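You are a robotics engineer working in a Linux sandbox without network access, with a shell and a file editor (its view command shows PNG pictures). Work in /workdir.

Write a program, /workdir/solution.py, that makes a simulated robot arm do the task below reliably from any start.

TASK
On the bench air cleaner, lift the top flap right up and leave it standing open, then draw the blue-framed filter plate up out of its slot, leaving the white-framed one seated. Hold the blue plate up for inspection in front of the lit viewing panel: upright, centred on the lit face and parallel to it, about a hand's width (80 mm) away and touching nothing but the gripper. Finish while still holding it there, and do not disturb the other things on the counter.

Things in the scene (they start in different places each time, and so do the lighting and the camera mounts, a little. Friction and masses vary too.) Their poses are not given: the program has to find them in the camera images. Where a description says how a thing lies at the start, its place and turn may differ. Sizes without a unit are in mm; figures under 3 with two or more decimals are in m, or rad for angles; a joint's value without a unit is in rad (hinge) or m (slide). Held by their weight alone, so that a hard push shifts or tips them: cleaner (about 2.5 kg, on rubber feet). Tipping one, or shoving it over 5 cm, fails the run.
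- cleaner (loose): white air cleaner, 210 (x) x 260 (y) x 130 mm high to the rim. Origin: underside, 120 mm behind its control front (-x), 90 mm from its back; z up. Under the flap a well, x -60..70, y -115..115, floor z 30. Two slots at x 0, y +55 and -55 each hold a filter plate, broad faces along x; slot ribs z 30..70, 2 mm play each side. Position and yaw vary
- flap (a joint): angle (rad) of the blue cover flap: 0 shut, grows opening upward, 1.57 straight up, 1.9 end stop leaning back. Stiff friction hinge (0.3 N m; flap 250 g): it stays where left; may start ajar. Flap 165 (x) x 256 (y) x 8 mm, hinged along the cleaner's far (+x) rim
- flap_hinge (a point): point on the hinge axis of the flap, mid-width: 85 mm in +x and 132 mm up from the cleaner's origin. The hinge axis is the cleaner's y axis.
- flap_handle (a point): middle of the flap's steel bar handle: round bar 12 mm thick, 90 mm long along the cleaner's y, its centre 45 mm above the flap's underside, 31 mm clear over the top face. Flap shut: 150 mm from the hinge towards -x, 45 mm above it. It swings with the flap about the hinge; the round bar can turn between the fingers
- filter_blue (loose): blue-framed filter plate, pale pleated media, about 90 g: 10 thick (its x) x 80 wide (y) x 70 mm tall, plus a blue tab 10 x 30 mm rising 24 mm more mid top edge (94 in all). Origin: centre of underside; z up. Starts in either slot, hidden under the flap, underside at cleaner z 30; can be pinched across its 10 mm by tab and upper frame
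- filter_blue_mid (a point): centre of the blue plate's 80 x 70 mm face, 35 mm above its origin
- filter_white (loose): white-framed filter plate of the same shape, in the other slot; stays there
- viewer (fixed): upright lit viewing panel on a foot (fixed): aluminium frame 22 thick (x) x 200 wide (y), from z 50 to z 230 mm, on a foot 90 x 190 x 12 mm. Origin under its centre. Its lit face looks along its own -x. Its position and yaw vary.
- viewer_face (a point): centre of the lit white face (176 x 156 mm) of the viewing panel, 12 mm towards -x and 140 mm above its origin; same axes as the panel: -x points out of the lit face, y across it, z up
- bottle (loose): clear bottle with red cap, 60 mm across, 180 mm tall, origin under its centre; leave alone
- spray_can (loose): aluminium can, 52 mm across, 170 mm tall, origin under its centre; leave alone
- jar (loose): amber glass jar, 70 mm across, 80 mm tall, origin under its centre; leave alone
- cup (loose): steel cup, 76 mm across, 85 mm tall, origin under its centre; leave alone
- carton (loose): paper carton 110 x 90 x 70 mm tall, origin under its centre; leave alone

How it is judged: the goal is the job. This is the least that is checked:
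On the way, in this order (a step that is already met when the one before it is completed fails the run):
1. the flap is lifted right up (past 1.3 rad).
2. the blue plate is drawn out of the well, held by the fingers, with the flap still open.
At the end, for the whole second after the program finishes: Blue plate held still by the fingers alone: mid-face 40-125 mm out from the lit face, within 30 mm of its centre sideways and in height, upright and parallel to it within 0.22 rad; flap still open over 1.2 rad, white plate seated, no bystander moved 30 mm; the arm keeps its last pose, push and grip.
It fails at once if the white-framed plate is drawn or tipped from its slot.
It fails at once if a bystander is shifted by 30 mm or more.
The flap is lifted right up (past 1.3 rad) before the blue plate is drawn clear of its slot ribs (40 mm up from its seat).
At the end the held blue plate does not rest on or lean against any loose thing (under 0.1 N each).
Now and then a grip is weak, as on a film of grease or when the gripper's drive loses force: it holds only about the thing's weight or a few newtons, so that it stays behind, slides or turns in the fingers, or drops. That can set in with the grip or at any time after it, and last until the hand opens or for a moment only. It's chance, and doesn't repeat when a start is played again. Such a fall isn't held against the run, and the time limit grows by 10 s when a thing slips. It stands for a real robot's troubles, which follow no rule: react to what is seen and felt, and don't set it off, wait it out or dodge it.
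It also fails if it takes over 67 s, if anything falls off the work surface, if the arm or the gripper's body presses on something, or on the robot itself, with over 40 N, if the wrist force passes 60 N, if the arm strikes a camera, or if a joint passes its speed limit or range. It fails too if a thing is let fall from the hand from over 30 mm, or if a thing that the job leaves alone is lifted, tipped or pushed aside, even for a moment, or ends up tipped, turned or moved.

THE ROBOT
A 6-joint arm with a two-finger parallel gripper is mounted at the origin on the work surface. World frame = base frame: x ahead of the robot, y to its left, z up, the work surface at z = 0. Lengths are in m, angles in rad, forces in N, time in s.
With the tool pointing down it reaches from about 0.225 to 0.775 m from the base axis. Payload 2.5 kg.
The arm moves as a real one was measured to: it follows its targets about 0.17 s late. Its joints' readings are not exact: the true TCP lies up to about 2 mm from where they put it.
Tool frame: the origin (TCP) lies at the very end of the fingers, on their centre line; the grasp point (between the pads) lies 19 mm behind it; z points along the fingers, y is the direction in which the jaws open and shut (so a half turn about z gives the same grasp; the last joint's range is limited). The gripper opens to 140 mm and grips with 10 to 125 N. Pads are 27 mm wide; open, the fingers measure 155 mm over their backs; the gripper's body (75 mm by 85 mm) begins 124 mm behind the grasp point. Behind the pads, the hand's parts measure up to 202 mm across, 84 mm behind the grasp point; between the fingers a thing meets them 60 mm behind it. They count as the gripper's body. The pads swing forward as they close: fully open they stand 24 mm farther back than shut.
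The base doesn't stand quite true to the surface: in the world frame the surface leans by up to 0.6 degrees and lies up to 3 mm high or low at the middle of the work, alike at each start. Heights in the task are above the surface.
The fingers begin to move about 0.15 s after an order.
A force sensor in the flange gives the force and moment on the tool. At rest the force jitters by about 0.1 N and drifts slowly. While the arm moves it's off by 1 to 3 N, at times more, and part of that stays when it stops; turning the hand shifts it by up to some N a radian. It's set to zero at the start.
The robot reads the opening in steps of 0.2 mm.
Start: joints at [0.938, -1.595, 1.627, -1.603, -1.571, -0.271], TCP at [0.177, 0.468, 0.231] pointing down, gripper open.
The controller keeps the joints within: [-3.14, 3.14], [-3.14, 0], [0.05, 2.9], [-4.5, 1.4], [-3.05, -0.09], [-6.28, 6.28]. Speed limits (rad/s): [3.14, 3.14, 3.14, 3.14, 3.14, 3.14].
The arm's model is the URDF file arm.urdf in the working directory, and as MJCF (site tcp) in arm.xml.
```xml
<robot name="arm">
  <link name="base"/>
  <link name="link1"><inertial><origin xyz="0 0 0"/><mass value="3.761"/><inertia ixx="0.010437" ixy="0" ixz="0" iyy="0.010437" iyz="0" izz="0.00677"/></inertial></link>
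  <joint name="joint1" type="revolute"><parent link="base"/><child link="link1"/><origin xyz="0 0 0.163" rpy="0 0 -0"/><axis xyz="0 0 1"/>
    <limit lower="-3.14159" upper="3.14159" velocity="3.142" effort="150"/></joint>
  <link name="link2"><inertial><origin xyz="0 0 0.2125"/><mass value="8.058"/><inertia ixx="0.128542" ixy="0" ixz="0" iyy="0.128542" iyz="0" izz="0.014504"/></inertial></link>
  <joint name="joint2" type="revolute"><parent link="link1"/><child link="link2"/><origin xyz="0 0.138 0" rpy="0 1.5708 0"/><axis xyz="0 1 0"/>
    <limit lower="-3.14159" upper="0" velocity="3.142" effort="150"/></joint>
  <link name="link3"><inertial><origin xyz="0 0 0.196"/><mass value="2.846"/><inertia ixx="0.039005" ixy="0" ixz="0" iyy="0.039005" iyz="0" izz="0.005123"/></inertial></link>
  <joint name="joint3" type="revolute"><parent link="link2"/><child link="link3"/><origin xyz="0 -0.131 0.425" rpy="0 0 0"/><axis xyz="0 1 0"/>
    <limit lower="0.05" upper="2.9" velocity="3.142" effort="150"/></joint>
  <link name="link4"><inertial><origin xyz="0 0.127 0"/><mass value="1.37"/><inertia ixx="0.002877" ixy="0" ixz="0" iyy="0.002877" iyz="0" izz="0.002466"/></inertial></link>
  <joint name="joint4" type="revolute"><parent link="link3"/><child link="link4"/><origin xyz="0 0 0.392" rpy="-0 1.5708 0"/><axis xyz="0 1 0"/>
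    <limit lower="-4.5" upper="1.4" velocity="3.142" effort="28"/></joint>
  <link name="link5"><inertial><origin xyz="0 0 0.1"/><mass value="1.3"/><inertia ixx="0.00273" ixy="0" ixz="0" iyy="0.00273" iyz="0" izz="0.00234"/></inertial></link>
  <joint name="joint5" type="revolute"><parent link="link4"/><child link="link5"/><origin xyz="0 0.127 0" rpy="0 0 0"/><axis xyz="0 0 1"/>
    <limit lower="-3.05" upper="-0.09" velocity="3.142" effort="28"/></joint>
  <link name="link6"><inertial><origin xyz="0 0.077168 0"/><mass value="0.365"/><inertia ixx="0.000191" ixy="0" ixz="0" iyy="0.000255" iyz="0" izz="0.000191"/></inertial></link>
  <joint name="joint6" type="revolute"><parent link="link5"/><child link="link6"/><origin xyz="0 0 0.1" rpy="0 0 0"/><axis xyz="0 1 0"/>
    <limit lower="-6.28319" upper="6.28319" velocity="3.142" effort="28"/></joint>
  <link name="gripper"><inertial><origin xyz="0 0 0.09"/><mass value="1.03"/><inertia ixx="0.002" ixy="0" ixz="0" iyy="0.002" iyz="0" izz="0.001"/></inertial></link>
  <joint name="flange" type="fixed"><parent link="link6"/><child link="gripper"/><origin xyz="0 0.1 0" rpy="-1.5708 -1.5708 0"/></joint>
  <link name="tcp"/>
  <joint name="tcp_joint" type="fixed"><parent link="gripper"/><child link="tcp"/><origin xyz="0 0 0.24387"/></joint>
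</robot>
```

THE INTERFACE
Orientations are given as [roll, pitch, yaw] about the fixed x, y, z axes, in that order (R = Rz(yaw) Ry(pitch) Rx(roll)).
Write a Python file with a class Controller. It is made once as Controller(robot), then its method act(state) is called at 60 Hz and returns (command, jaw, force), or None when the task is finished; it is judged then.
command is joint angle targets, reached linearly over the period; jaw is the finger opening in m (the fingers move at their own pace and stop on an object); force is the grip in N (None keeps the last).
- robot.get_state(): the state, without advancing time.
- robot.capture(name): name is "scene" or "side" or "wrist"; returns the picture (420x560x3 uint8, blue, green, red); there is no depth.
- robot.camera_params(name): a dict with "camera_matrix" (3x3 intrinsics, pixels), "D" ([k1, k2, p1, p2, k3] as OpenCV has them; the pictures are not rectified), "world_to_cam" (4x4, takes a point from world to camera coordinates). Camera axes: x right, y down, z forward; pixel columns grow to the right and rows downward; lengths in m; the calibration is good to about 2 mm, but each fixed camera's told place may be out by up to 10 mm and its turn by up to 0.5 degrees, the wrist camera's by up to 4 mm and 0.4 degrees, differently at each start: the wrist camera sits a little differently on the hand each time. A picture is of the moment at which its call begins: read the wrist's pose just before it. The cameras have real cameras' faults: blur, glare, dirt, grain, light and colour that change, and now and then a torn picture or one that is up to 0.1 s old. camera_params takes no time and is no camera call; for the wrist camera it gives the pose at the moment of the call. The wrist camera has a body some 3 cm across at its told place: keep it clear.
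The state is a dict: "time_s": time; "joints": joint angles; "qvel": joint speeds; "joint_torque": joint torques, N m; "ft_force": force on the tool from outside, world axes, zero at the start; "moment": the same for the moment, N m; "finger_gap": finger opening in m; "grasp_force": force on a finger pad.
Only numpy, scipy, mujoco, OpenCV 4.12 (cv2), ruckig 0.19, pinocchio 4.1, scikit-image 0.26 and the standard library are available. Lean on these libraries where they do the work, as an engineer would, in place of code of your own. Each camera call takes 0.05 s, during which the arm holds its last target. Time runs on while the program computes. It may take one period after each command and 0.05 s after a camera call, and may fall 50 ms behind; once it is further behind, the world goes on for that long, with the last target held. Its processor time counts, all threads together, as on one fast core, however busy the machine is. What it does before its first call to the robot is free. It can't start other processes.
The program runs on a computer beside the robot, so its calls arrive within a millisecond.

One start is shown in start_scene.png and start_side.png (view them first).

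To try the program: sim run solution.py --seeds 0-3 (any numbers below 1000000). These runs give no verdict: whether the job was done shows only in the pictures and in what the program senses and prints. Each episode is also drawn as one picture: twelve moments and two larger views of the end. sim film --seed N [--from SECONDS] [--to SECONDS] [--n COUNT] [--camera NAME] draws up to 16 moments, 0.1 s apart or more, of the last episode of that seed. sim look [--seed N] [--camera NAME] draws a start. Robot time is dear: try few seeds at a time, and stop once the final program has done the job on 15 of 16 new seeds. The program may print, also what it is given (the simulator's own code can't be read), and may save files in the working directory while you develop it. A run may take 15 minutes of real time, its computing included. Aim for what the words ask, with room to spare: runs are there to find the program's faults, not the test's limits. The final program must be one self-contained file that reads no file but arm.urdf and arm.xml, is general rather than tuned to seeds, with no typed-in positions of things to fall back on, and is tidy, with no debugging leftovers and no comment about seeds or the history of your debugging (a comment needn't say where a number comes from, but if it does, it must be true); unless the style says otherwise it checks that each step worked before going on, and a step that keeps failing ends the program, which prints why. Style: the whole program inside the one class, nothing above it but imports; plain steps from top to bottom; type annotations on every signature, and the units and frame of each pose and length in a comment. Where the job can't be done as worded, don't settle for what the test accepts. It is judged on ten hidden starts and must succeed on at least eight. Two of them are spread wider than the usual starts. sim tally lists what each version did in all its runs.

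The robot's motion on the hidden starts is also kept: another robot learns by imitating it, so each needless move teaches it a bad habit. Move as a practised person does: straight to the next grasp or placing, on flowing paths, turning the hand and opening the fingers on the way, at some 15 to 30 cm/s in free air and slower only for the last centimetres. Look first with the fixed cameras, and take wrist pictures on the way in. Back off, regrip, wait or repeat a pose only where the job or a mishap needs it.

View /workdir/start_scene.png

View /workdir/start_side.png

```bash
cd /workdir; ls -la; cat arm.xml; sim --help; nproc; which python python3; python3 -c "import cv2, mujoco, matplotlib"
```

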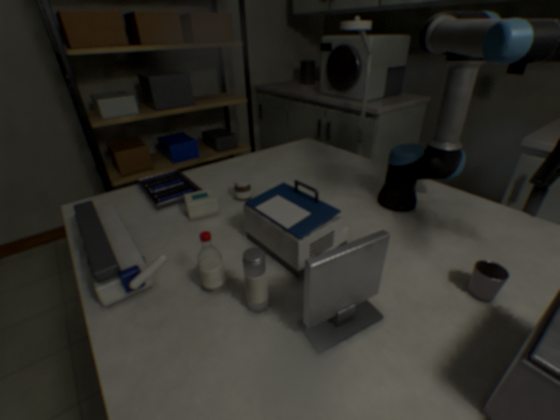

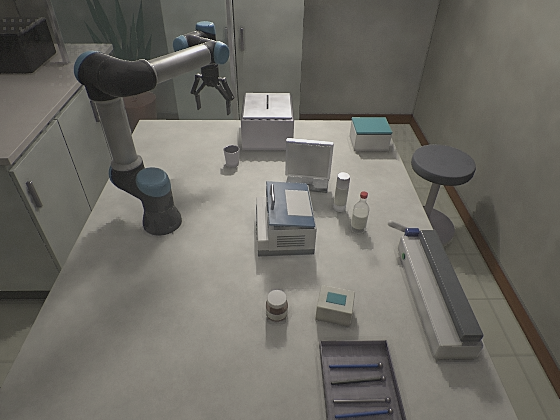

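```text
total 580
drwxr-xr-x  3 agent agent   4096 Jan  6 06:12 .
drwxr-xr-x 23 root  root    4096 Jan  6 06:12 ..
-rw-r--r--  1 agent agent   2854 Jan  1  1970 arm.urdf
-rw-r--r--  1 agent agent   1910 Jan  1  1970 arm.xml
drwxr-xr-x  2 agent agent   4096 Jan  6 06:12 pics
-rw-r--r--  1 agent agent 253186 Jan  1  1970 start_scene.png
-rw-r--r--  1 agent agent 316008 Jan  1  1970 start_side.png
<mujoco model="arm">
  <compiler angle="radian" eulerseq="XYZ"/>
  <worldbody>
    <body name="link1" pos="0 0 0.163" euler="0 0 -0">
      <joint name="joint1" axis="0 0 1" range="-3.14159 3.14159" armature="2.92"/>
      <inertial pos="0 0 0" mass="3.761" fullinertia="0.010437 0.010437 0.00677 0 0 0"/>
      <body name="link2" pos="0 0.138 0" euler="0 1.5708 0">
        <joint name="joint2" axis="0 1 0" range="-3.14159 0" armature="2.93"/>
        <inertial pos="0 0 0.2125" mass="8.058" fullinertia="0.128542 0.128542 0.014504 0 0 0"/>
        <body name="link3" pos="0 -0.131 0.425" euler="0 0 0">
          <joint name="joint3" axis="0 1 0" range="0.05 2.9" armature="2.59"/>
          <inertial pos="0 0 0.196" mass="2.846" fullinertia="0.039005 0.039005 0.005123 0 0 0"/>
          <body name="link4" pos="0 0 0.392" euler="-0 1.5708 0">
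            <joint name="joint4" axis="0 1 0" range="-4.5 1.4" armature="0.304"/>
            <inertial pos="0 0.127 0" mass="1.37" fullinertia="0.002877 0.002877 0.002466 0 0 0"/>
            <body name="link5" pos="0 0.127 0" euler="0 0 0">
              <joint name="joint5" axis="0 0 1" range="-3.05 -0.09" armature="0.299"/>
              <inertial pos="0 0 0.1" mass="1.3" fullinertia="0.00273 0.00273 0.00234 0 0 0"/>
              <body name="link6" pos="0 0 0.1" euler="0 0 0">
                <joint name="joint6" axis="0 1 0" range="-6.28319 6.28319" armature="0.292"/>
                <inertial pos="0 0.077168 0" mass="0.365" fullinertia="0.000191 0.000255 0.000191 0 0 0"/>
                <body name="gripper" pos="0 0.1 0" euler="-1.5708 -1.5708 0">
                  <inertial pos="0 0 0.090" mass="1.03" diaginertia="0.002 0.002 0.001"/>
                  <site name="tcp" pos="0 0 0.24387"/>
                </body>
              </body>
            </body>
          </body>
        </body>
      </body>
    </body>
  </worldbody>
</mujoco>usage: sim [-h] {run,look,film,tally} ...

positional arguments:
  {run,look,film,tally}

options:
  -h, --help            show this help message and exit
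4
/bin/python
/bin/python3
Traceback (most recent call last):
  File "<string>", line 1, in <module>
    import cv2, mujoco, matplotlib
ModuleNotFoundError: No module named 'matplotlib'
```

```bash
cd /workdir; for c in run look film tally; do sim $c -h; done; ls pics; sim tally; python3 -c "import cv2, mujoco, ruckig, pinocchio; print(mujoco.__version__)"; python3 --version
```

```text
usage: sim run [-h] [--seeds SEEDS] [--film] program

positional arguments:
  program

options:
  -h, --help     show this help message and exit
  --seeds SEEDS
  --film
usage: sim look [-h] [--seed SEED] [--camera CAMERA]

options:
  -h, --help       show this help message and exit
  --seed SEED
  --camera CAMERA
usage: sim film [-h] [--seed SEED] [--from START] [--to STOP] [--n N]
                [--camera CAMERA]

options:
  -h, --help       show this help message and exit
  --seed SEED
  --from START
  --to STOP
  --n N
  --camera CAMERA
usage: sim tally [-h] [program]

positional arguments:
  program

options:
  -h, --help  show this help message and exit
no runs yet
3.10.0
Python 3.13.15
```

```bash
cd /workdir; for s in 0 1; do sim look --seed $s; done; sim look --seed 0 --camera wrist; ls pics
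```

```text
picture: /workdir/pics/look_1.png
picture: /workdir/pics/look_2.png
picture: /workdir/pics/look_3.png
look_1.png
look_2.png
look_3.png
```

View /workdir/pics/look_1.png

View /workdir/pics/look_2.png

View /workdir/pics/look_3.png

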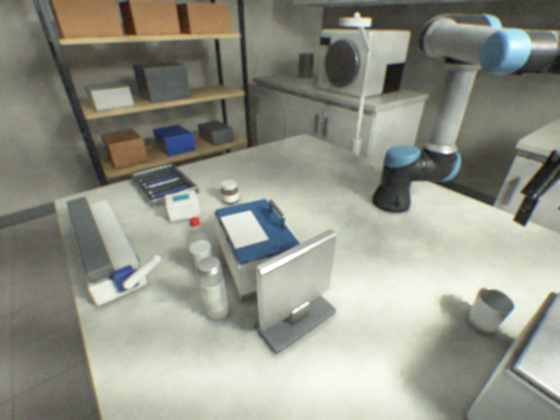

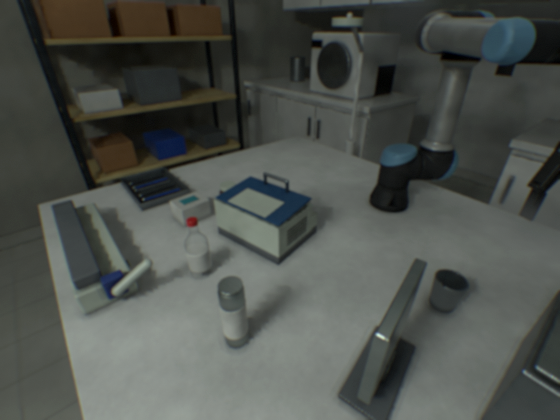

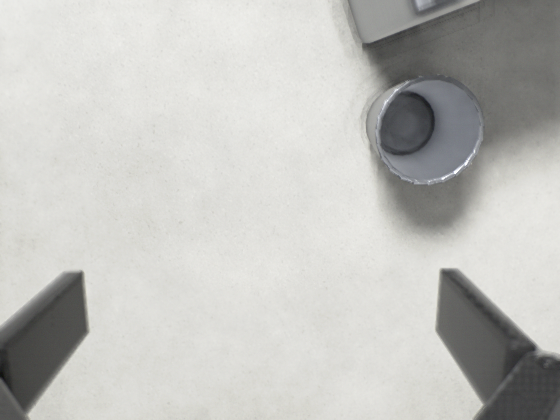

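```bash
cd /workdir; mkdir -p dev/looks; for s in $(seq 0 23); do for c in side scene; do p=$(sim look --seed $s --camera $c | awk '{print $2}'); mv $p dev/looks/${c}_$s.png; done; done
cat > dev/mont.py <<'E'
import cv2,sys,numpy as np
def mont(ims,cols,out):
    h=max(i.shape[0] for i in ims); w=max(i.shape[1] for i in ims)
    rows=(len(ims)+cols-1)//cols
    M=np.zeros((rows*h,cols*w,3),np.uint8)
    for k,i in enumerate(ims): M[k//cols*h:k//cols*h+i.shape[0],k%cols*w:k%cols*w+i.shape[1]]=i
    cv2.imwrite(out,M)
if __name__=='__main__':
    mont([cv2.imread(f) for f in sys.argv[3:]],int(sys.argv[1]),sys.argv[2])
E
python3 - <<'E'
import sys; sys.path.insert(0,'dev')
from mont import *
mont([cv2.imread(f'dev/looks/side_{s}.png')[70:340,130:450] for s in range(24)],6,'dev/m1.png')
mont([cv2.imread(f'dev/looks/scene_{s}.png')[140:420,160:480] for s in range(24)],6,'dev/m2.png')
E
```

View /workdir/dev/m1.png

View /workdir/dev/m2.png

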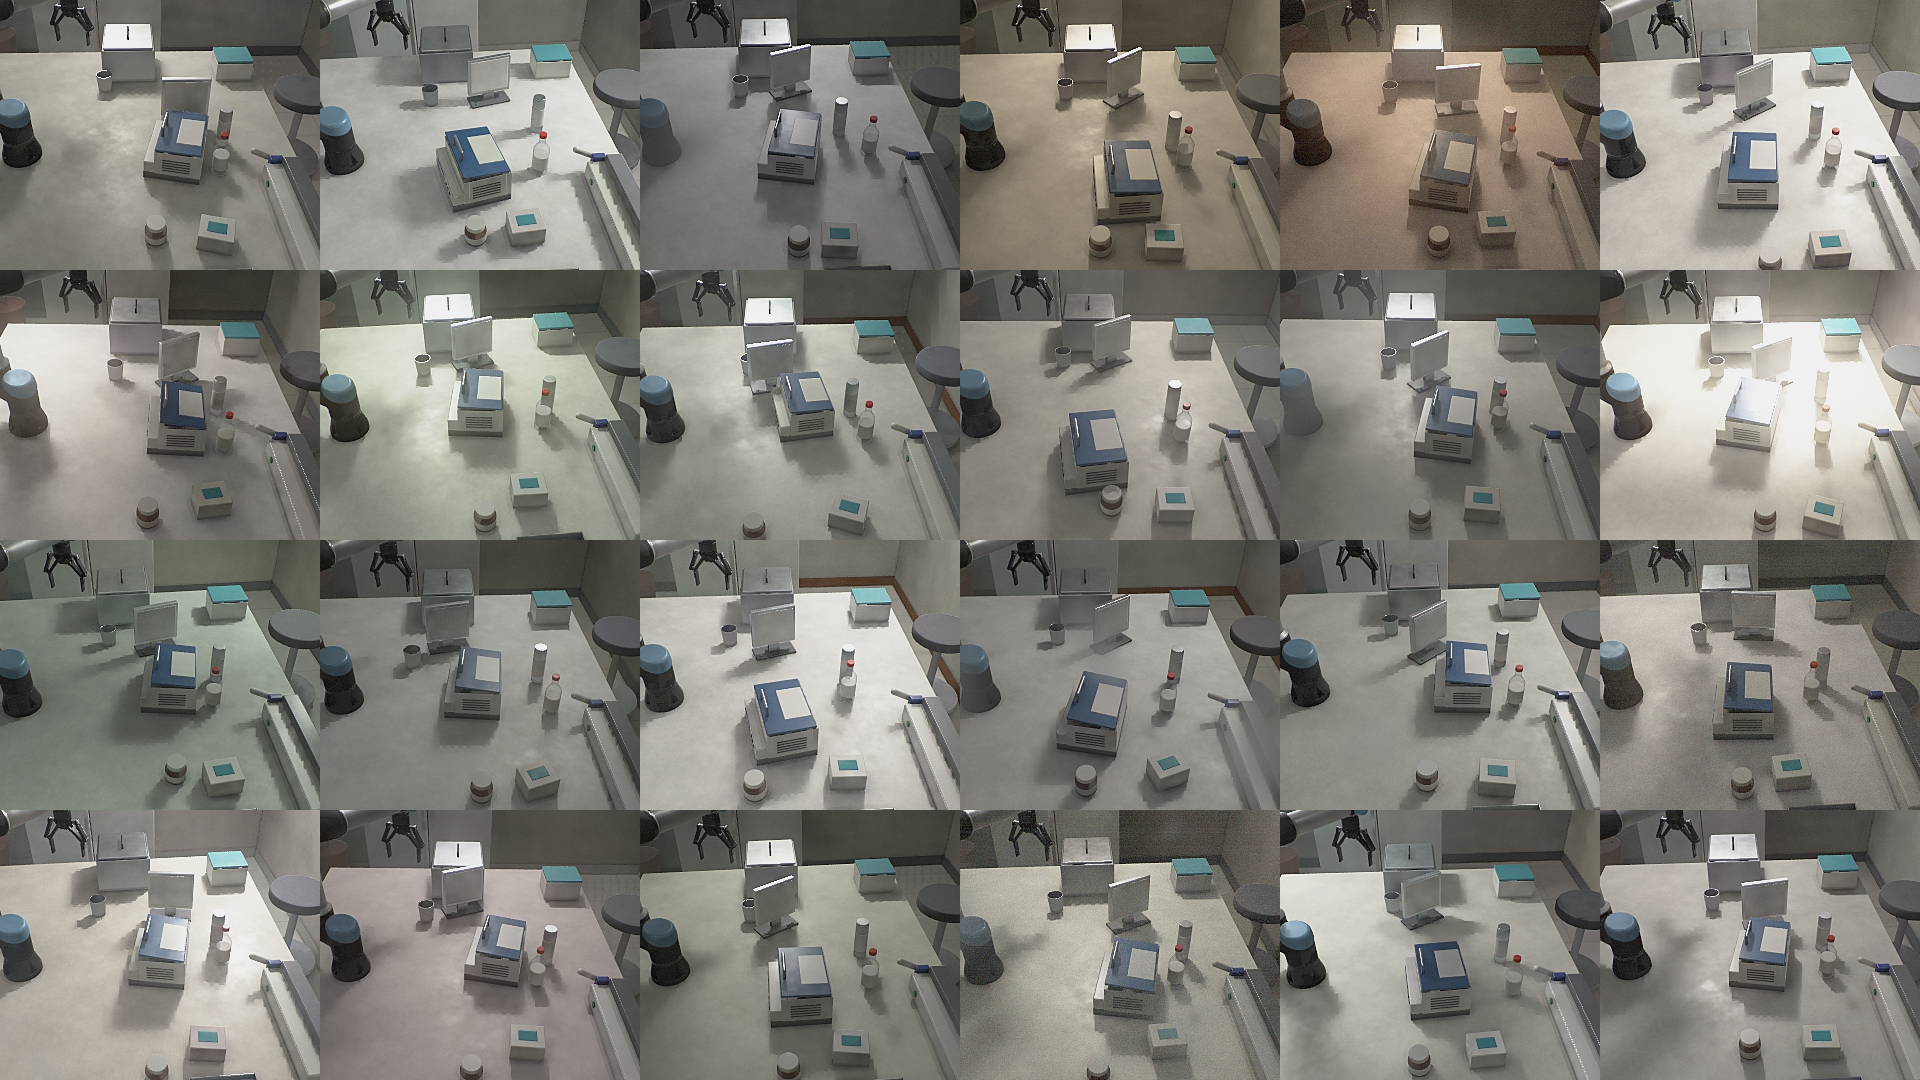

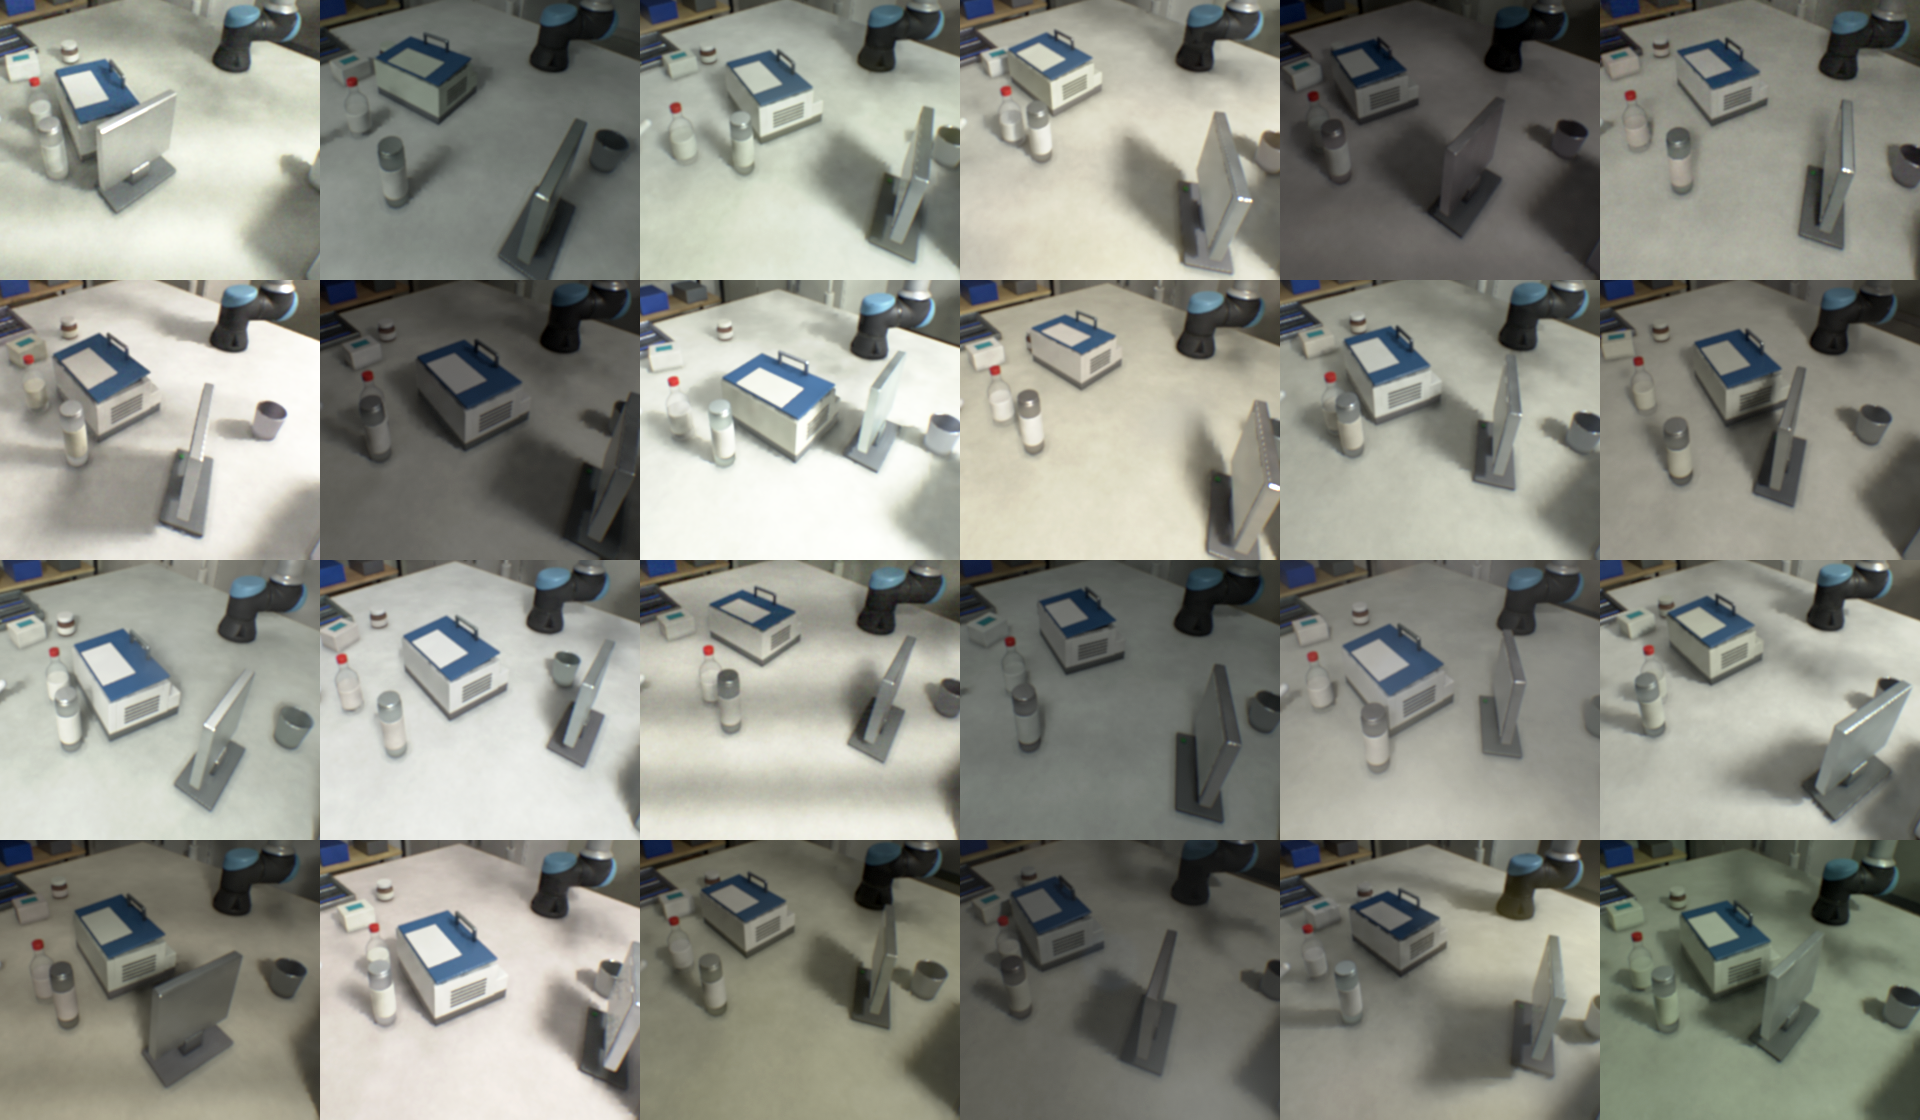

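```bash
cd /workdir; mkdir -p dev/d0; cat > dev/grab.py <<'E'
import numpy as np, pickle, os, time
class Controller:
    def __init__(s, robot): s.r=robot
    def act(s, st):
        out=[]
        for n in ['side','scene','side','scene','wrist']:
            p=s.r.camera_params(n); out.append((n,p,s.r.capture(n)))
        f='/workdir/dev/d0/%d.pkl'%time.time_ns()
        pickle.dump((st,out),open(f,'wb')); print(f)
        if len(os.listdir('/workdir/dev/d0'))<3:
            np.set_printoptions(precision=4,suppress=True)
            print(st)
            for n,p,_ in out[2:]: print(n,p,np.linalg.inv(p['world_to_cam']))
        return None
E
time sim run dev/grab.py --seeds 0-1
```

```text
seed 0: ran (1.55 s)
  peaks (forces smoothed over 0.04 s; joint_speed as a share of its limit): {'wrist_N': 0.02, 'joint_speed': 0.0}
  printed:
    /workdir/dev/d0/1799216220683986611.pkl
    {'time_s': 0.0, 'joints': array([ 0.9377, -1.5945,  1.6272, -1.6035, -1.5708, -0.2713]), 'qvel': array([ 0.0004, -0.0003, -0.001 ,  0.0003, -0.0007, -0.0002]), 'joint_torque': array([  0.1134, -22.7567, -23.7084,  -2.653 ,  -0.0026,   0.0054]), 'ft_force': array([0., 0., 0.]), 'moment': array([-0.    , -0.0004,  0.0002]), 'grasp_force': 0.0, 'finger_gap': 0.14004}
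    side {'camera_matrix': array([[403.4275,   0.    , 281.775 ],
           [  0.    , 403.2992, 209.2258],
           [  0.    ,   0.    ,   1.    ]]), 'D': array([ 0.0076, -0.0499, -0.0001, -0.0005,  0.0331]), 'world_to_cam': array([[ 0.9989, -0.0456,  0.0079, -0.5063],
           [-0.0225, -0.6273, -0.7784,  0.0637],
           [ 0.0404,  0.7774, -0.6277,  1.5988],
           [ 0.    ,  0.    ,  0.    ,  1.    ]])} [[ 0.9989 -0.0225  0.0404  0.4426]
     [-0.0456 -0.6273  0.7774 -1.226 ]
     [ 0.0079 -0.7784 -0.6277  1.0571]
     [ 0.      0.      0.      1.    ]]
    scene {'camera_matrix': array([[290.75,   0.  , 284.  ],
           [  0.  , 290.75, 210.75],
           [  0.  ,   0.  ,   1.  ]]), 'D': array([-0.0238,  0.    ,  0.    ,  0.    ,  0.    ]), 'world_to_cam': array([[-0.7853,  0.6191,  0.008 ,  0.4269],
           [ 0.3334,  0.4336, -0.8371, -0.0244],
           [-0.5217, -0.6547, -0.5469,  1.184 ],
           [ 0.    ,  0.    ,  0.    ,  1.    ]])} [[-0.7853  0.3334 -0.5217  0.9611]
     [ 0.6191  0.4336 -0.6547  0.5215]
     [ 0.008  -0.8371 -0.5469  0.6237]
     [ 0.      0.      0.      1.    ]]
    wrist {'camera_matrix': array([[533.1375,   0.    , 277.3125],
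           [  0.    , 533.1375, 218.6   ],
           [  0.    ,   0.    ,   1.    ]]), 'D': array([0.0073, 0.    , 0.    , 0.    , 0.    ]), 'world_to_cam': array([[ 0.9351, -0.3544,  0.0006, -0.0062],
           [-0.3441, -0.9074,  0.2413,  0.4537],
           [-0.0849, -0.2258, -0.9705,  0.5806],
           [ 0.    ,  0.    ,  0.    ,  1.    ]])} [[ 0.9351 -0.3441 -0.0849  0.2112]
     [-0.3544 -0.9074 -0.2258  0.5406]
     [ 0.0006  0.2413 -0.9705  0.454 ]
     [ 0.      0.      0.      1.    ]]
seed 1: ran (1.55 s)
  peaks (forces smoothed over 0.04 s; joint_speed as a share of its limit): {'wrist_N': 0.02, 'joint_speed': 0.0}
  printed:
    /workdir/dev/d0/1799216220926366086.pkl
    {'time_s': 0.0, 'joints': array([ 0.9377, -1.5945,  1.6272, -1.6035, -1.5708, -0.2713]), 'qvel': array([-0.0001,  0.0001, -0.0009,  0.0006,  0.0009,  0.0005]), 'joint_torque': array([  0.1164, -22.7743, -23.7018,  -2.651 ,   0.0123,   0.0125]), 'ft_force': array([0., 0., 0.]), 'moment': array([0.0045, 0.003 , 0.0017]), 'grasp_force': 0.0, 'finger_gap': 0.14004}
    side {'camera_matrix': array([[403.4275,   0.    , 281.775 ],
           [  0.    , 403.2992, 209.2258],
           [  0.    ,   0.    ,   1.    ]]), 'D': array([ 0.0076, -0.0499, -0.0001, -0.0005,  0.0331]), 'world_to_cam': array([[ 0.9973, -0.0704, -0.0195, -0.5055],
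           [-0.0599, -0.6349, -0.7702,  0.0826],
           [ 0.0419,  0.7693, -0.6375,  1.5974],
           [ 0.    ,  0.    ,  0.    ,  1.    ]])} [[ 0.9973 -0.0599  0.0419  0.4422]
     [-0.0704 -0.6349  0.7693 -1.2121]
     [-0.0195 -0.7702 -0.6375  1.072 ]
     [ 0.      0.      0.      1.    ]]
    scene {'camera_matrix': array([[290.75,   0.  , 284.  ],
           [  0.  , 290.75, 210.75],
           [  0.  ,   0.  ,   1.  ]]), 'D': array([-0.0238,  0.    ,  0.    ,  0.    ,  0.    ]), 'world_to_cam': array([[-0.7686,  0.6397,  0.0038,  0.4195],
           [ 0.3387,  0.412 , -0.8459, -0.0417],
           [-0.5427, -0.6489, -0.5334,  1.1595],
           [ 0.    ,  0.    ,  0.    ,  1.    ]])} [[-0.7686  0.3387 -0.5427  0.9658]
     [ 0.6397  0.412  -0.6489  0.5012]
     [ 0.0038 -0.8459 -0.5334  0.5816]
     [ 0.      0.      0.      1.    ]]
    wrist {'camera_matrix': array([[533.1375,   0.    , 277.3125],
           [  0.    , 533.1375, 218.6   ],
           [  0.    ,   0.    ,   1.    ]]), 'D': array([0.0073, 0.    , 0.    , 0.    , 0.    ]), 'world_to_cam': array([[ 0.9351, -0.3544,  0.0006, -0.0062],
           [-0.3441, -0.9074,  0.2413,  0.4537],
           [-0.0849, -0.2258, -0.9705,  0.5806],
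           [ 0.    ,  0.    ,  0.    ,  1.    ]])} [[ 0.9351 -0.3441 -0.0849  0.2112]
     [-0.3544 -0.9074 -0.2258  0.5406]
     [ 0.0006  0.2413 -0.9705  0.454 ]
     [ 0.      0.      0.      1.    ]]
2 run

real	0m11.200s
user	0m0.108s
sys	0m0.040s
```

```bash
cd /workdir; mkdir -p dev/d1; cat > dev/survey.py <<'E'
import numpy as np, pickle, os, time, mujoco
from scipy.spatial.transform import Rotation as Rot
class Controller:
    def __init__(s, robot):
        s.r=robot; s.m=mujoco.MjModel.from_xml_path('arm.xml'); s.d=mujoco.MjData(s.m); s.g=s.run(); s.out=[]; s.log=[]
    def fk(s,q):
        s.d.qpos[:]=q; mujoco.mj_kinematics(s.m,s.d); mujoco.mj_comPos(s.m,s.d)
        return s.d.site_xpos[0].copy(), s.d.site_xmat[0].reshape(3,3).copy()
    def ik(s,p,R,q):
        J=np.zeros((6,6))
        for i in range(4):
            p0,R0=s.fk(q); mujoco.mj_jacSite(s.m,s.d,J[:3],J[3:],0)
            q=q+np.linalg.solve(J,np.r_[p-p0,Rot.from_matrix(R@R0.T).as_rotvec()])
        return q
    def cap(s,n):
        st=s.r.get_state(); p=s.r.camera_params(n); s.out.append((n,p,s.r.capture(n),st))
    def move(s,p1,dy,T,jaw):
        p0,R0=s.fk(s.q); n=int(T*60)
        for i in range(1,n+1):
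            u=i/n; u=u**3*(10-15*u+6*u*u)
            s.q=s.ik(p0+(np.array(p1)-p0)*u,Rot.from_rotvec([0,0,dy*u]).as_matrix()@R0,s.q)
            yield s.q,jaw,None
        for i in range(20): yield s.q,jaw,None
    def run(s):
        s.q=s.st['joints'].copy()
        for n in ['side','scene','side','scene','wrist']: s.cap(n)
        p,R=s.fk(s.q); T=np.eye(4); T[:3,:3]=R; T[:3,3]=p
        print(os.getcwd(),np.round(T,4),np.round(np.linalg.inv(s.out[-1][1]['world_to_cam']@T),4))
        yield from s.move([.25,.40,.36],.2,.9,.14); s.cap('wrist')
        yield from s.move([.44,.28,.36],.2,1.,.05); s.cap('wrist')
        yield from s.move([.48,0,.36],0,1.2,.05); s.cap('wrist'); s.cap('side'); s.cap('scene')
        yield from s.move([.48,0,.25],0,.7,.05); s.cap('wrist')
        pickle.dump((s.log,s.out),open('/workdir/dev/d1/%d.pkl'%time.time_ns(),'wb'))
    def act(s,st):
        s.st=st; c=next(s.g,None); s.log.append((st,c)); return c
E
sim run dev/survey.py --seeds 0-2
python3 - <<'E'
import sys,glob,pickle; sys.path.insert(0,'dev')
from mont import *
ims=[]
for f in sorted(glob.glob('dev/d1/*.pkl')):
    ims+=[o[2] for o in pickle.load(open(f,'rb'))[1] if o[0]=='wrist'][1:]
mont(ims,4,'dev/m1.png')
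E
```

View /workdir/dev/m1.png

```text
seed 0: ran (6.98 s)
  peaks (forces smoothed over 0.04 s; joint_speed as a share of its limit): {'wrist_N': 1.55, 'joint_speed': 0.34}
  printed:
    /workdir [[ 0.3539  0.9353 -0.      0.177 ]
     [ 0.9353 -0.3539 -0.      0.4676]
     [-0.     -0.     -1.      0.2312]
     [ 0.      0.      0.      1.    ]] [[-5.000e-04 -9.705e-01 -2.412e-01  8.030e-02]
     [ 1.000e+00 -7.000e-04  5.000e-04  6.200e-03]
     [-6.000e-04 -2.412e-01  9.705e-01 -2.229e-01]
     [ 0.000e+00  0.000e+00  0.000e+00  1.000e+00]]
seed 1: ran (6.98 s)
  peaks (forces smoothed over 0.04 s; joint_speed as a share of its limit): {'wrist_N': 1.55, 'joint_speed': 0.34}
  printed:
    /workdir [[ 0.354   0.9353  0.      0.177 ]
     [ 0.9353 -0.354  -0.      0.4676]
     [-0.      0.     -1.      0.2312]
     [ 0.      0.      0.      1.    ]] [[-5.000e-04 -9.705e-01 -2.413e-01  8.030e-02]
     [ 1.000e+00 -6.000e-04  5.000e-04  6.200e-03]
     [-6.000e-04 -2.413e-01  9.705e-01 -2.228e-01]
     [ 0.000e+00  0.000e+00  0.000e+00  1.000e+00]]
seed 2: ran (6.98 s)
  peaks (forces smoothed over 0.04 s; joint_speed as a share of its limit): {'wrist_N': 1.55, 'joint_speed': 0.34}
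  printed:
    /workdir [[ 0.354   0.9353 -0.      0.177 ]
     [ 0.9353 -0.354  -0.      0.4676]
     [-0.      0.     -1.      0.2312]
     [ 0.      0.      0.      1.    ]] [[-5.000e-04 -9.705e-01 -2.412e-01  8.030e-02]
     [ 1.000e+00 -6.000e-04  5.000e-04  6.200e-03]
     [-6.000e-04 -2.412e-01  9.705e-01 -2.229e-01]
     [ 0.000e+00  0.000e+00  0.000e+00  1.000e+00]]
seed 0 drawn, picture: /workdir/pics/film_5_0.png
seed 1 drawn, picture: /workdir/pics/film_5_1.png
seed 2 drawn, picture: /workdir/pics/film_5_2.png
3 run
```

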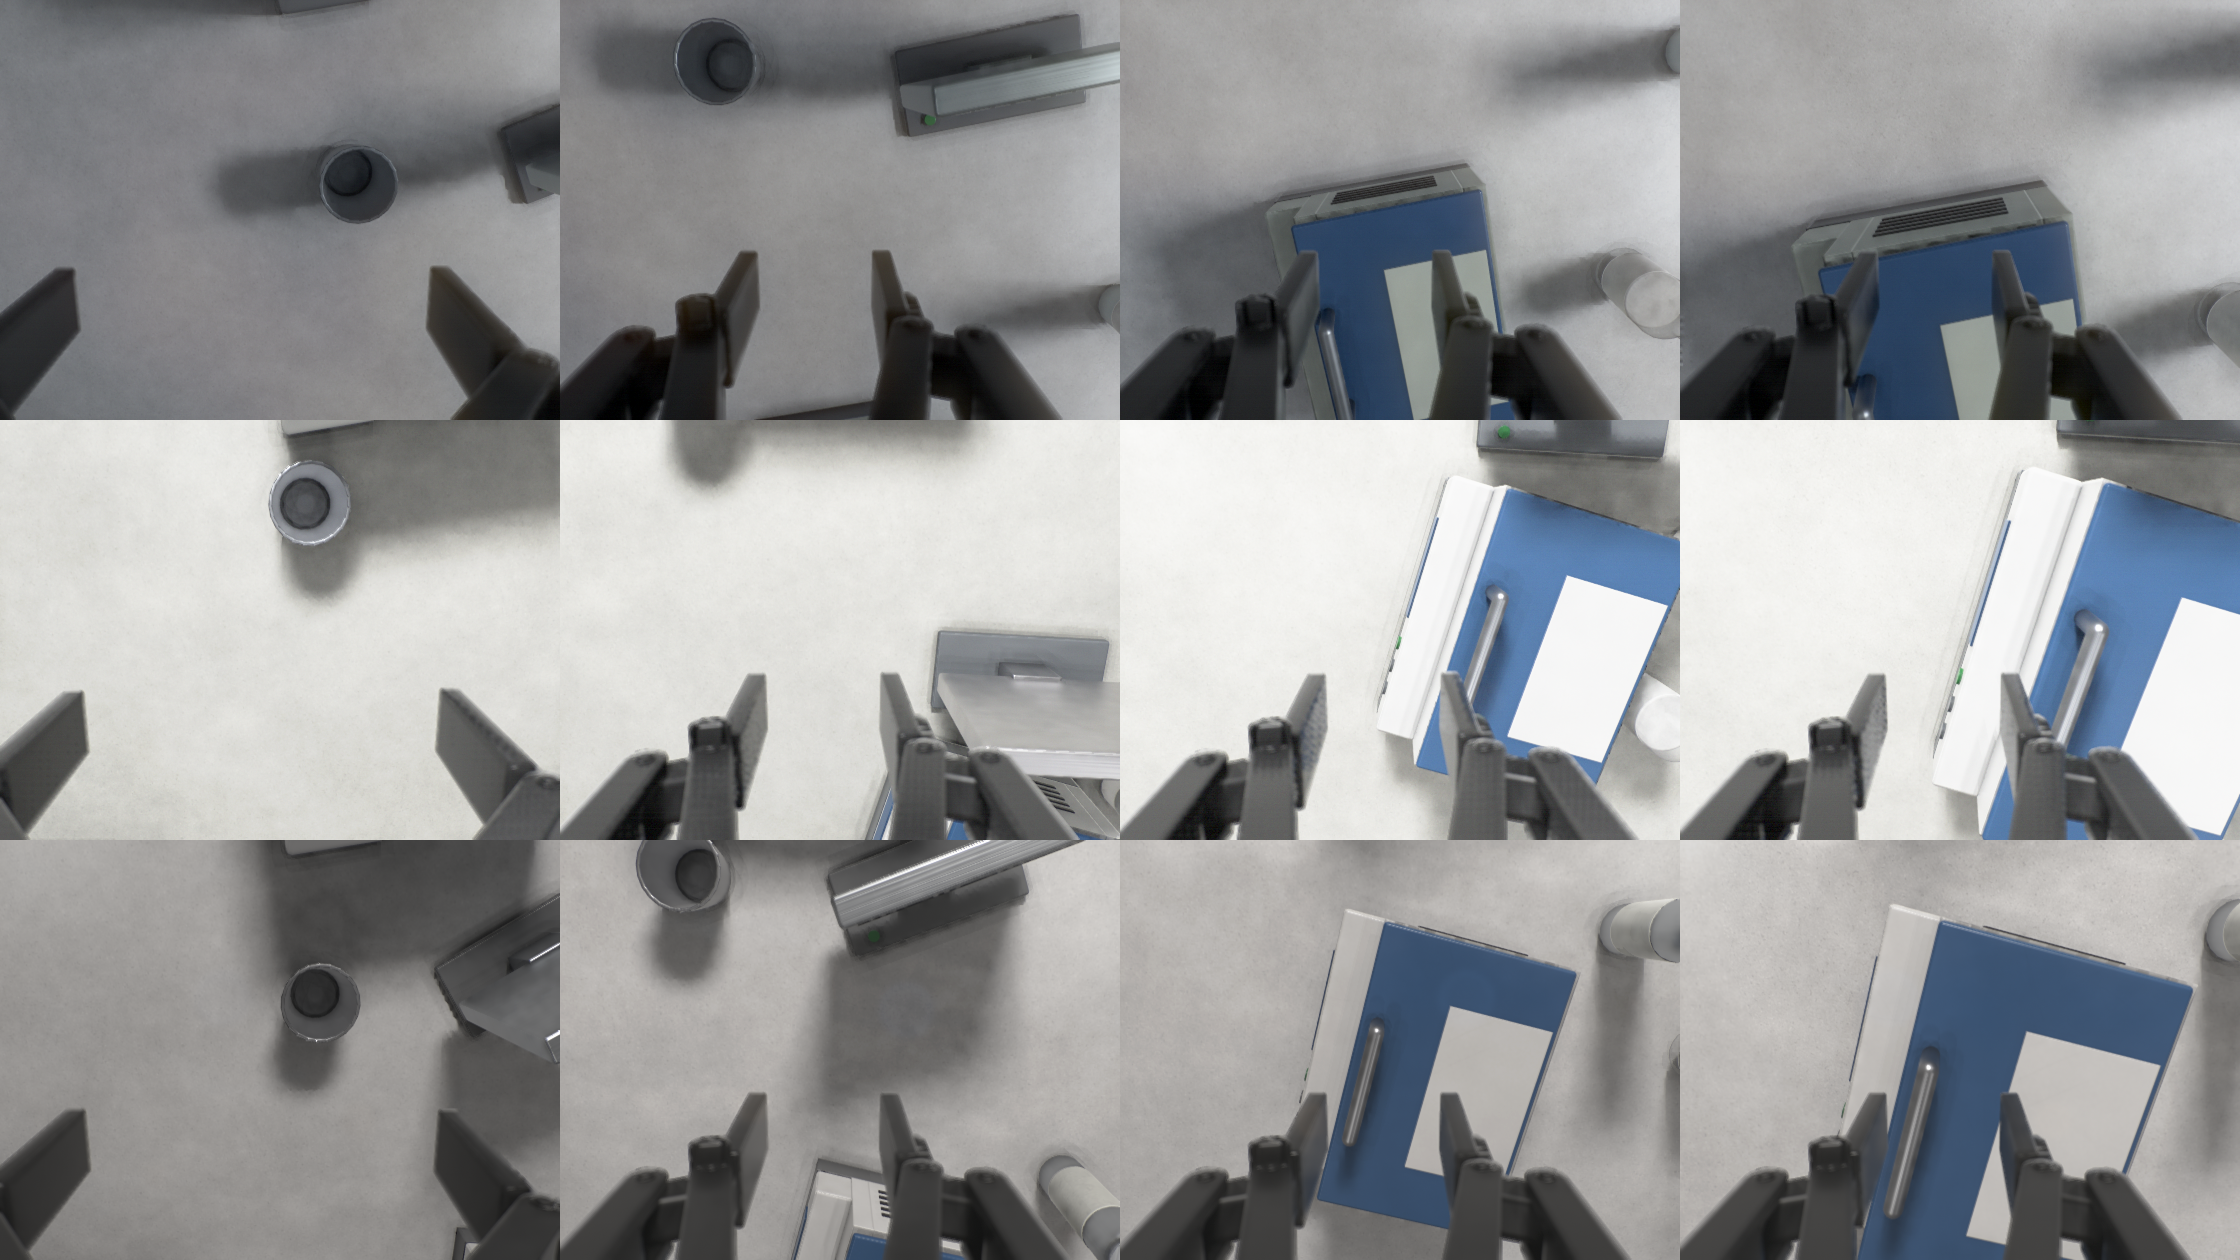

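```bash
cd /workdir; sim run dev/grab.py --seeds 2-23 | grep -E "seed|pkl" | grep -v drawn > dev/d0.txt; python3 - <<'E'
import re,os,glob
t=open('dev/d0.txt').read()
old=sorted(glob.glob('dev/d0/*.pkl'))[:2]
for s,f in re.findall(r'seed (\d+): ran.*\n\s*(\S+pkl)',t): os.rename(f,f'dev/d0/s{s}.pkl')
os.rename(old[0],'dev/d0/s0.pkl');os.rename(old[1],'dev/d0/s1.pkl')
print(os.listdir('dev/d0'))
import pickle,numpy as np
np.set_printoptions(precision=4,suppress=True,linewidth=160)
log,out=pickle.load(open(sorted(glob.glob('dev/d1/*.pkl'))[0],'rb'))
for st,c in log[:170:3]:
    print(round(st['time_s'],3),c[0][:2],st['joints'][:2],st['qvel'][:2],st['ft_force'],st['finger_gap'],c[1])
E
```

View /workdir/pics/film_5_0.png

```text
['s23.pkl', 's5.pkl', 's14.pkl', 's6.pkl', 's15.pkl', 's7.pkl', 's12.pkl', 's17.pkl', 's10.pkl', 's9.pkl', 's22.pkl', 's8.pkl', 's13.pkl', 's20.pkl', 's21.pkl', 's3.pkl', 's1.pkl', 's11.pkl', 's19.pkl', 's0.pkl', 's4.pkl', 's2.pkl', 's18.pkl', 's16.pkl']
0.0 [ 0.9377 -1.5945] [ 0.9377 -1.5945] [-0.0001  0.0001] [0. 0. 0.] 0.14004 0.14
0.3 [ 0.937  -1.5949] [ 0.9377 -1.5945] [ 0.001  -0.0001] [-0.245  -0.1902 -0.0063] 0.14004 0.14
0.35 [ 0.9341 -1.5963] [ 0.9376 -1.5945] [-0.0024 -0.0008] [-0.0766  0.2997  0.2521] 0.14004 0.14
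0.4 [ 0.928  -1.5991] [ 0.9372 -1.5947] [-0.0147 -0.0068] [ 0.1291  0.2852 -0.1609] 0.14004 0.14
0.45 [ 0.9183 -1.6034] [ 0.9358 -1.5953] [-0.0429 -0.0204] [-0.5759  1.0243  0.0121] 0.14004 0.14
0.5 [ 0.905  -1.6087] [ 0.9327 -1.5968] [-0.0866 -0.0387] [-0.4365  1.472  -0.2528] 0.14004 0.14
0.55 [ 0.8883 -1.6146] [ 0.927  -1.5993] [-0.1425 -0.0613] [-0.1073  1.8321 -0.489 ] 0.14004 0.14
0.6 [ 0.8688 -1.6202] [ 0.9183 -1.6028] [-0.204  -0.0817] [-0.1068  1.4027 -1.7361] 0.14004 0.14
0.65 [ 0.8475 -1.6248] [ 0.9065 -1.6073] [-0.2667 -0.0953] [-0.1265  1.6679 -2.3797] 0.14004 0.14
0.7 [ 0.8252 -1.6281] [ 0.8918 -1.6122] [-0.3226 -0.0998] [-0.0494  0.7062 -2.9525] 0.14004 0.14
0.75 [ 0.8032 -1.6297] [ 0.8744 -1.617 ] [-0.3691 -0.0923] [ 0.3756  2.0663 -3.6771] 0.14004 0.14
0.8 [ 0.7825 -1.6298] [ 0.8551 -1.6214] [-0.3993 -0.0779] [-0.2459 -0.0956 -0.572 ] 0.14004 0.14
0.85 [ 0.7642 -1.6288] [ 0.8347 -1.6247] [-0.4131 -0.0548] [-0.5107  0.0624 -0.6314] 0.14004 0.14
0.9 [ 0.749  -1.6271] [ 0.8142 -1.6268] [-0.4059 -0.0305] [0.6468 1.3486 0.3639] 0.14004 0.14
0.95 [ 0.7375 -1.6253] [ 0.7945 -1.6277] [-0.3806 -0.0077] [1.0335 0.8349 0.3901] 0.14004 0.14
1.0 [ 0.7298 -1.6239] [ 0.7764 -1.6276] [-0.3374  0.0094] [ 0.7363 -0.4158  2.2884] 0.14004 0.14
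1.05 [ 0.7257 -1.623 ] [ 0.7609 -1.6269] [-0.281   0.0188] [ 0.2105 -0.2103  1.6393] 0.14004 0.14
1.1 [ 0.7243 -1.6227] [ 0.7485 -1.6259] [-0.2174  0.0208] [0.3012 0.19   0.4139] 0.14004 0.14
1.15 [ 0.7242 -1.6227] [ 0.7392 -1.6249] [-0.1534  0.0179] [ 0.2839  0.1347 -0.6966] 0.14004 0.14
1.2 [ 0.7242 -1.6227] [ 0.733  -1.6241] [-0.0979  0.0141] [0.8861 0.7822 0.6198] 0.14004 0.14
1.25 [ 0.7242 -1.6227] [ 0.7292 -1.6235] [-0.0578  0.0085] [1.2078 0.6293 0.6367] 0.14004 0.14
1.3 [ 0.7242 -1.6227] [ 0.7269 -1.6232] [-0.0329  0.0054] [0.5942 0.8454 1.2462] 0.14004 0.14
1.35 [ 0.7242 -1.6227] [ 0.7257 -1.623 ] [-0.0183  0.0038] [0.7824 0.3522 0.526 ] 0.14004 0.14
1.4 [ 0.7242 -1.6227] [ 0.725  -1.6228] [-0.0104  0.0021] [0.7392 0.5568 0.8089] 0.14004 0.14
1.45 [ 0.7242 -1.6227] [ 0.7246 -1.6228] [-0.006   0.0009] [0.8967 0.9864 0.0449] 0.14004 0.14
1.55 [ 0.724  -1.6227] [ 0.7243 -1.6227] [-0.0021  0.0006] [1.0325 0.748  0.561 ] 0.14004 0.05
1.6 [ 0.7217 -1.6227] [ 0.7242 -1.6227] [-0.0014 -0.0001] [0.5296 0.8019 0.0926] 0.14004 0.05
1.65 [ 0.715  -1.6227] [ 0.724  -1.6227] [-0.0089 -0.0002] [0.4817 1.3372 0.3948] 0.14004 0.05
1.7 [ 0.7023 -1.6225] [ 0.7229 -1.6227] [-0.0403 -0.0011] [ 0.1288  1.0196 -0.1898] 0.13770000000000002 0.05
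1.75 [ 0.6831 -1.6219] [ 0.7196 -1.6228] [-0.098  -0.0004] [-0.5799  1.4812 -0.547 ] 0.126 0.05
1.8 [ 0.6573 -1.6204] [ 0.7127 -1.6227] [-0.1823  0.0028] [-1.3685  2.485   0.2729] 0.11358 0.05
1.85 [ 0.6258 -1.6175] [ 0.7009 -1.6225] [-0.2866  0.009 ] [-0.0489  2.5347  1.5322] 0.10098 0.05
1.9 [ 0.5898 -1.6126] [ 0.6838 -1.6217] [-0.3993  0.0218] [0.3512 1.9925 0.6664] 0.08856 0.05
1.95 [ 0.551  -1.6054] [ 0.6611 -1.6201] [-0.509   0.0438] [ 0.8032  2.8992 -0.9917] 0.07596 0.05
2.0 [ 0.511  -1.5957] [ 0.6332 -1.6171] [-0.6048  0.0735] [-0.219   2.2122 -0.6334] 0.06354 0.05
2.05 [ 0.4718 -1.5837] [ 0.601  -1.6125] [-0.6796  0.1106] [0.0378 1.9652 0.0596] 0.051660000000000005 0.05
2.1 [ 0.435 -1.57 ] [ 0.5657 -1.606 ] [-0.7274  0.1528] [ 0.1769  2.1532 -0.1009] 0.05004 0.05
2.15 [ 0.4017 -1.5555] [ 0.5288 -1.5972] [-0.7439  0.195 ] [ 1.0298  3.926  -0.7707] 0.05004 0.05
2.2 [ 0.3731 -1.5411] [ 0.4918 -1.5866] [-0.7297  0.2318] [ 2.4279  2.4378 -1.7743] 0.05004 0.05
2.25 [ 0.3497 -1.528 ] [ 0.4562 -1.5744] [-0.6901  0.2559] [ 3.6621  2.5116 -0.9512] 0.05004 0.05
2.3 [ 0.3317 -1.517 ] [ 0.4232 -1.5613] [-0.626   0.2659] [3.1801 1.6978 0.3879] 0.05004 0.05
2.35 [ 0.3191 -1.5088] [ 0.3939 -1.5481] [-0.5436  0.2591] [2.487  1.5684 0.5057] 0.05004 0.05
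2.4 [ 0.3114 -1.5036] [ 0.369  -1.5357] [-0.452   0.2339] [2.5601 0.004  1.4122] 0.05004 0.05
2.45 [ 0.3078 -1.5011] [ 0.3489 -1.5249] [-0.3535  0.1958] [ 2.3818 -0.2518 -0.0003] 0.05004 0.05
2.5 [ 0.3069 -1.5005] [ 0.3337 -1.5163] [-0.2579  0.1496] [ 2.6123  1.5255 -0.234 ] 0.05004 0.05
2.55 [ 0.3069 -1.5005] [ 0.3229 -1.51  ] [-0.1712  0.1025] [ 2.3863  1.4    -0.4271] 0.05004 0.05
2.6 [ 0.3069 -1.5005] [ 0.3161 -1.506 ] [-0.1044  0.0632] [ 1.4766  1.7706 -0.4767] 0.05004 0.05
2.65 [ 0.3069 -1.5005] [ 0.312  -1.5035] [-0.0609  0.0381] [1.63   1.6709 0.6407] 0.05004 0.05
2.7 [ 0.3069 -1.5005] [ 0.3097 -1.5021] [-0.0339  0.0207] [1.0525 1.5759 0.2397] 0.05004 0.05
2.75 [ 0.3069 -1.5005] [ 0.3085 -1.5014] [-0.0191  0.0107] [ 1.3275  1.6533 -0.2757] 0.05004 0.05
2.8 [ 0.3069 -1.5005] [ 0.3078 -1.501 ] [-0.0102  0.0061] [ 0.7818  2.1767 -0.3188] 0.05004 0.05
2.85 [ 0.3069 -1.5005] [ 0.3074 -1.5007] [-0.0054  0.0036] [ 1.1481  2.111  -0.0723] 0.05004 0.05
2.95 [ 0.3065 -1.5007] [ 0.307  -1.5005] [-0.002  0.001] [ 0.5504  2.0877 -0.4975] 0.05004 0.05
3.0 [ 0.3041 -1.5019] [ 0.307  -1.5005] [-0.0022 -0.0003] [ 0.0106  2.106  -0.009 ] 0.05004 0.05
3.05 [ 0.298  -1.5051] [ 0.3066 -1.5007] [-0.0114 -0.0054] [ 0.6734  2.1428 -0.2195] 0.05004 0.05
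3.1 [ 0.2871 -1.5106] [ 0.3055 -1.5012] [-0.039 -0.02 ] [ 0.0144  2.6708 -0.1215] 0.05004 0.05
3.15 [ 0.2708 -1.5185] [ 0.3024 -1.5029] [-0.0881 -0.0454] [1.3709 3.2494 0.1206] 0.05004 0.05
```

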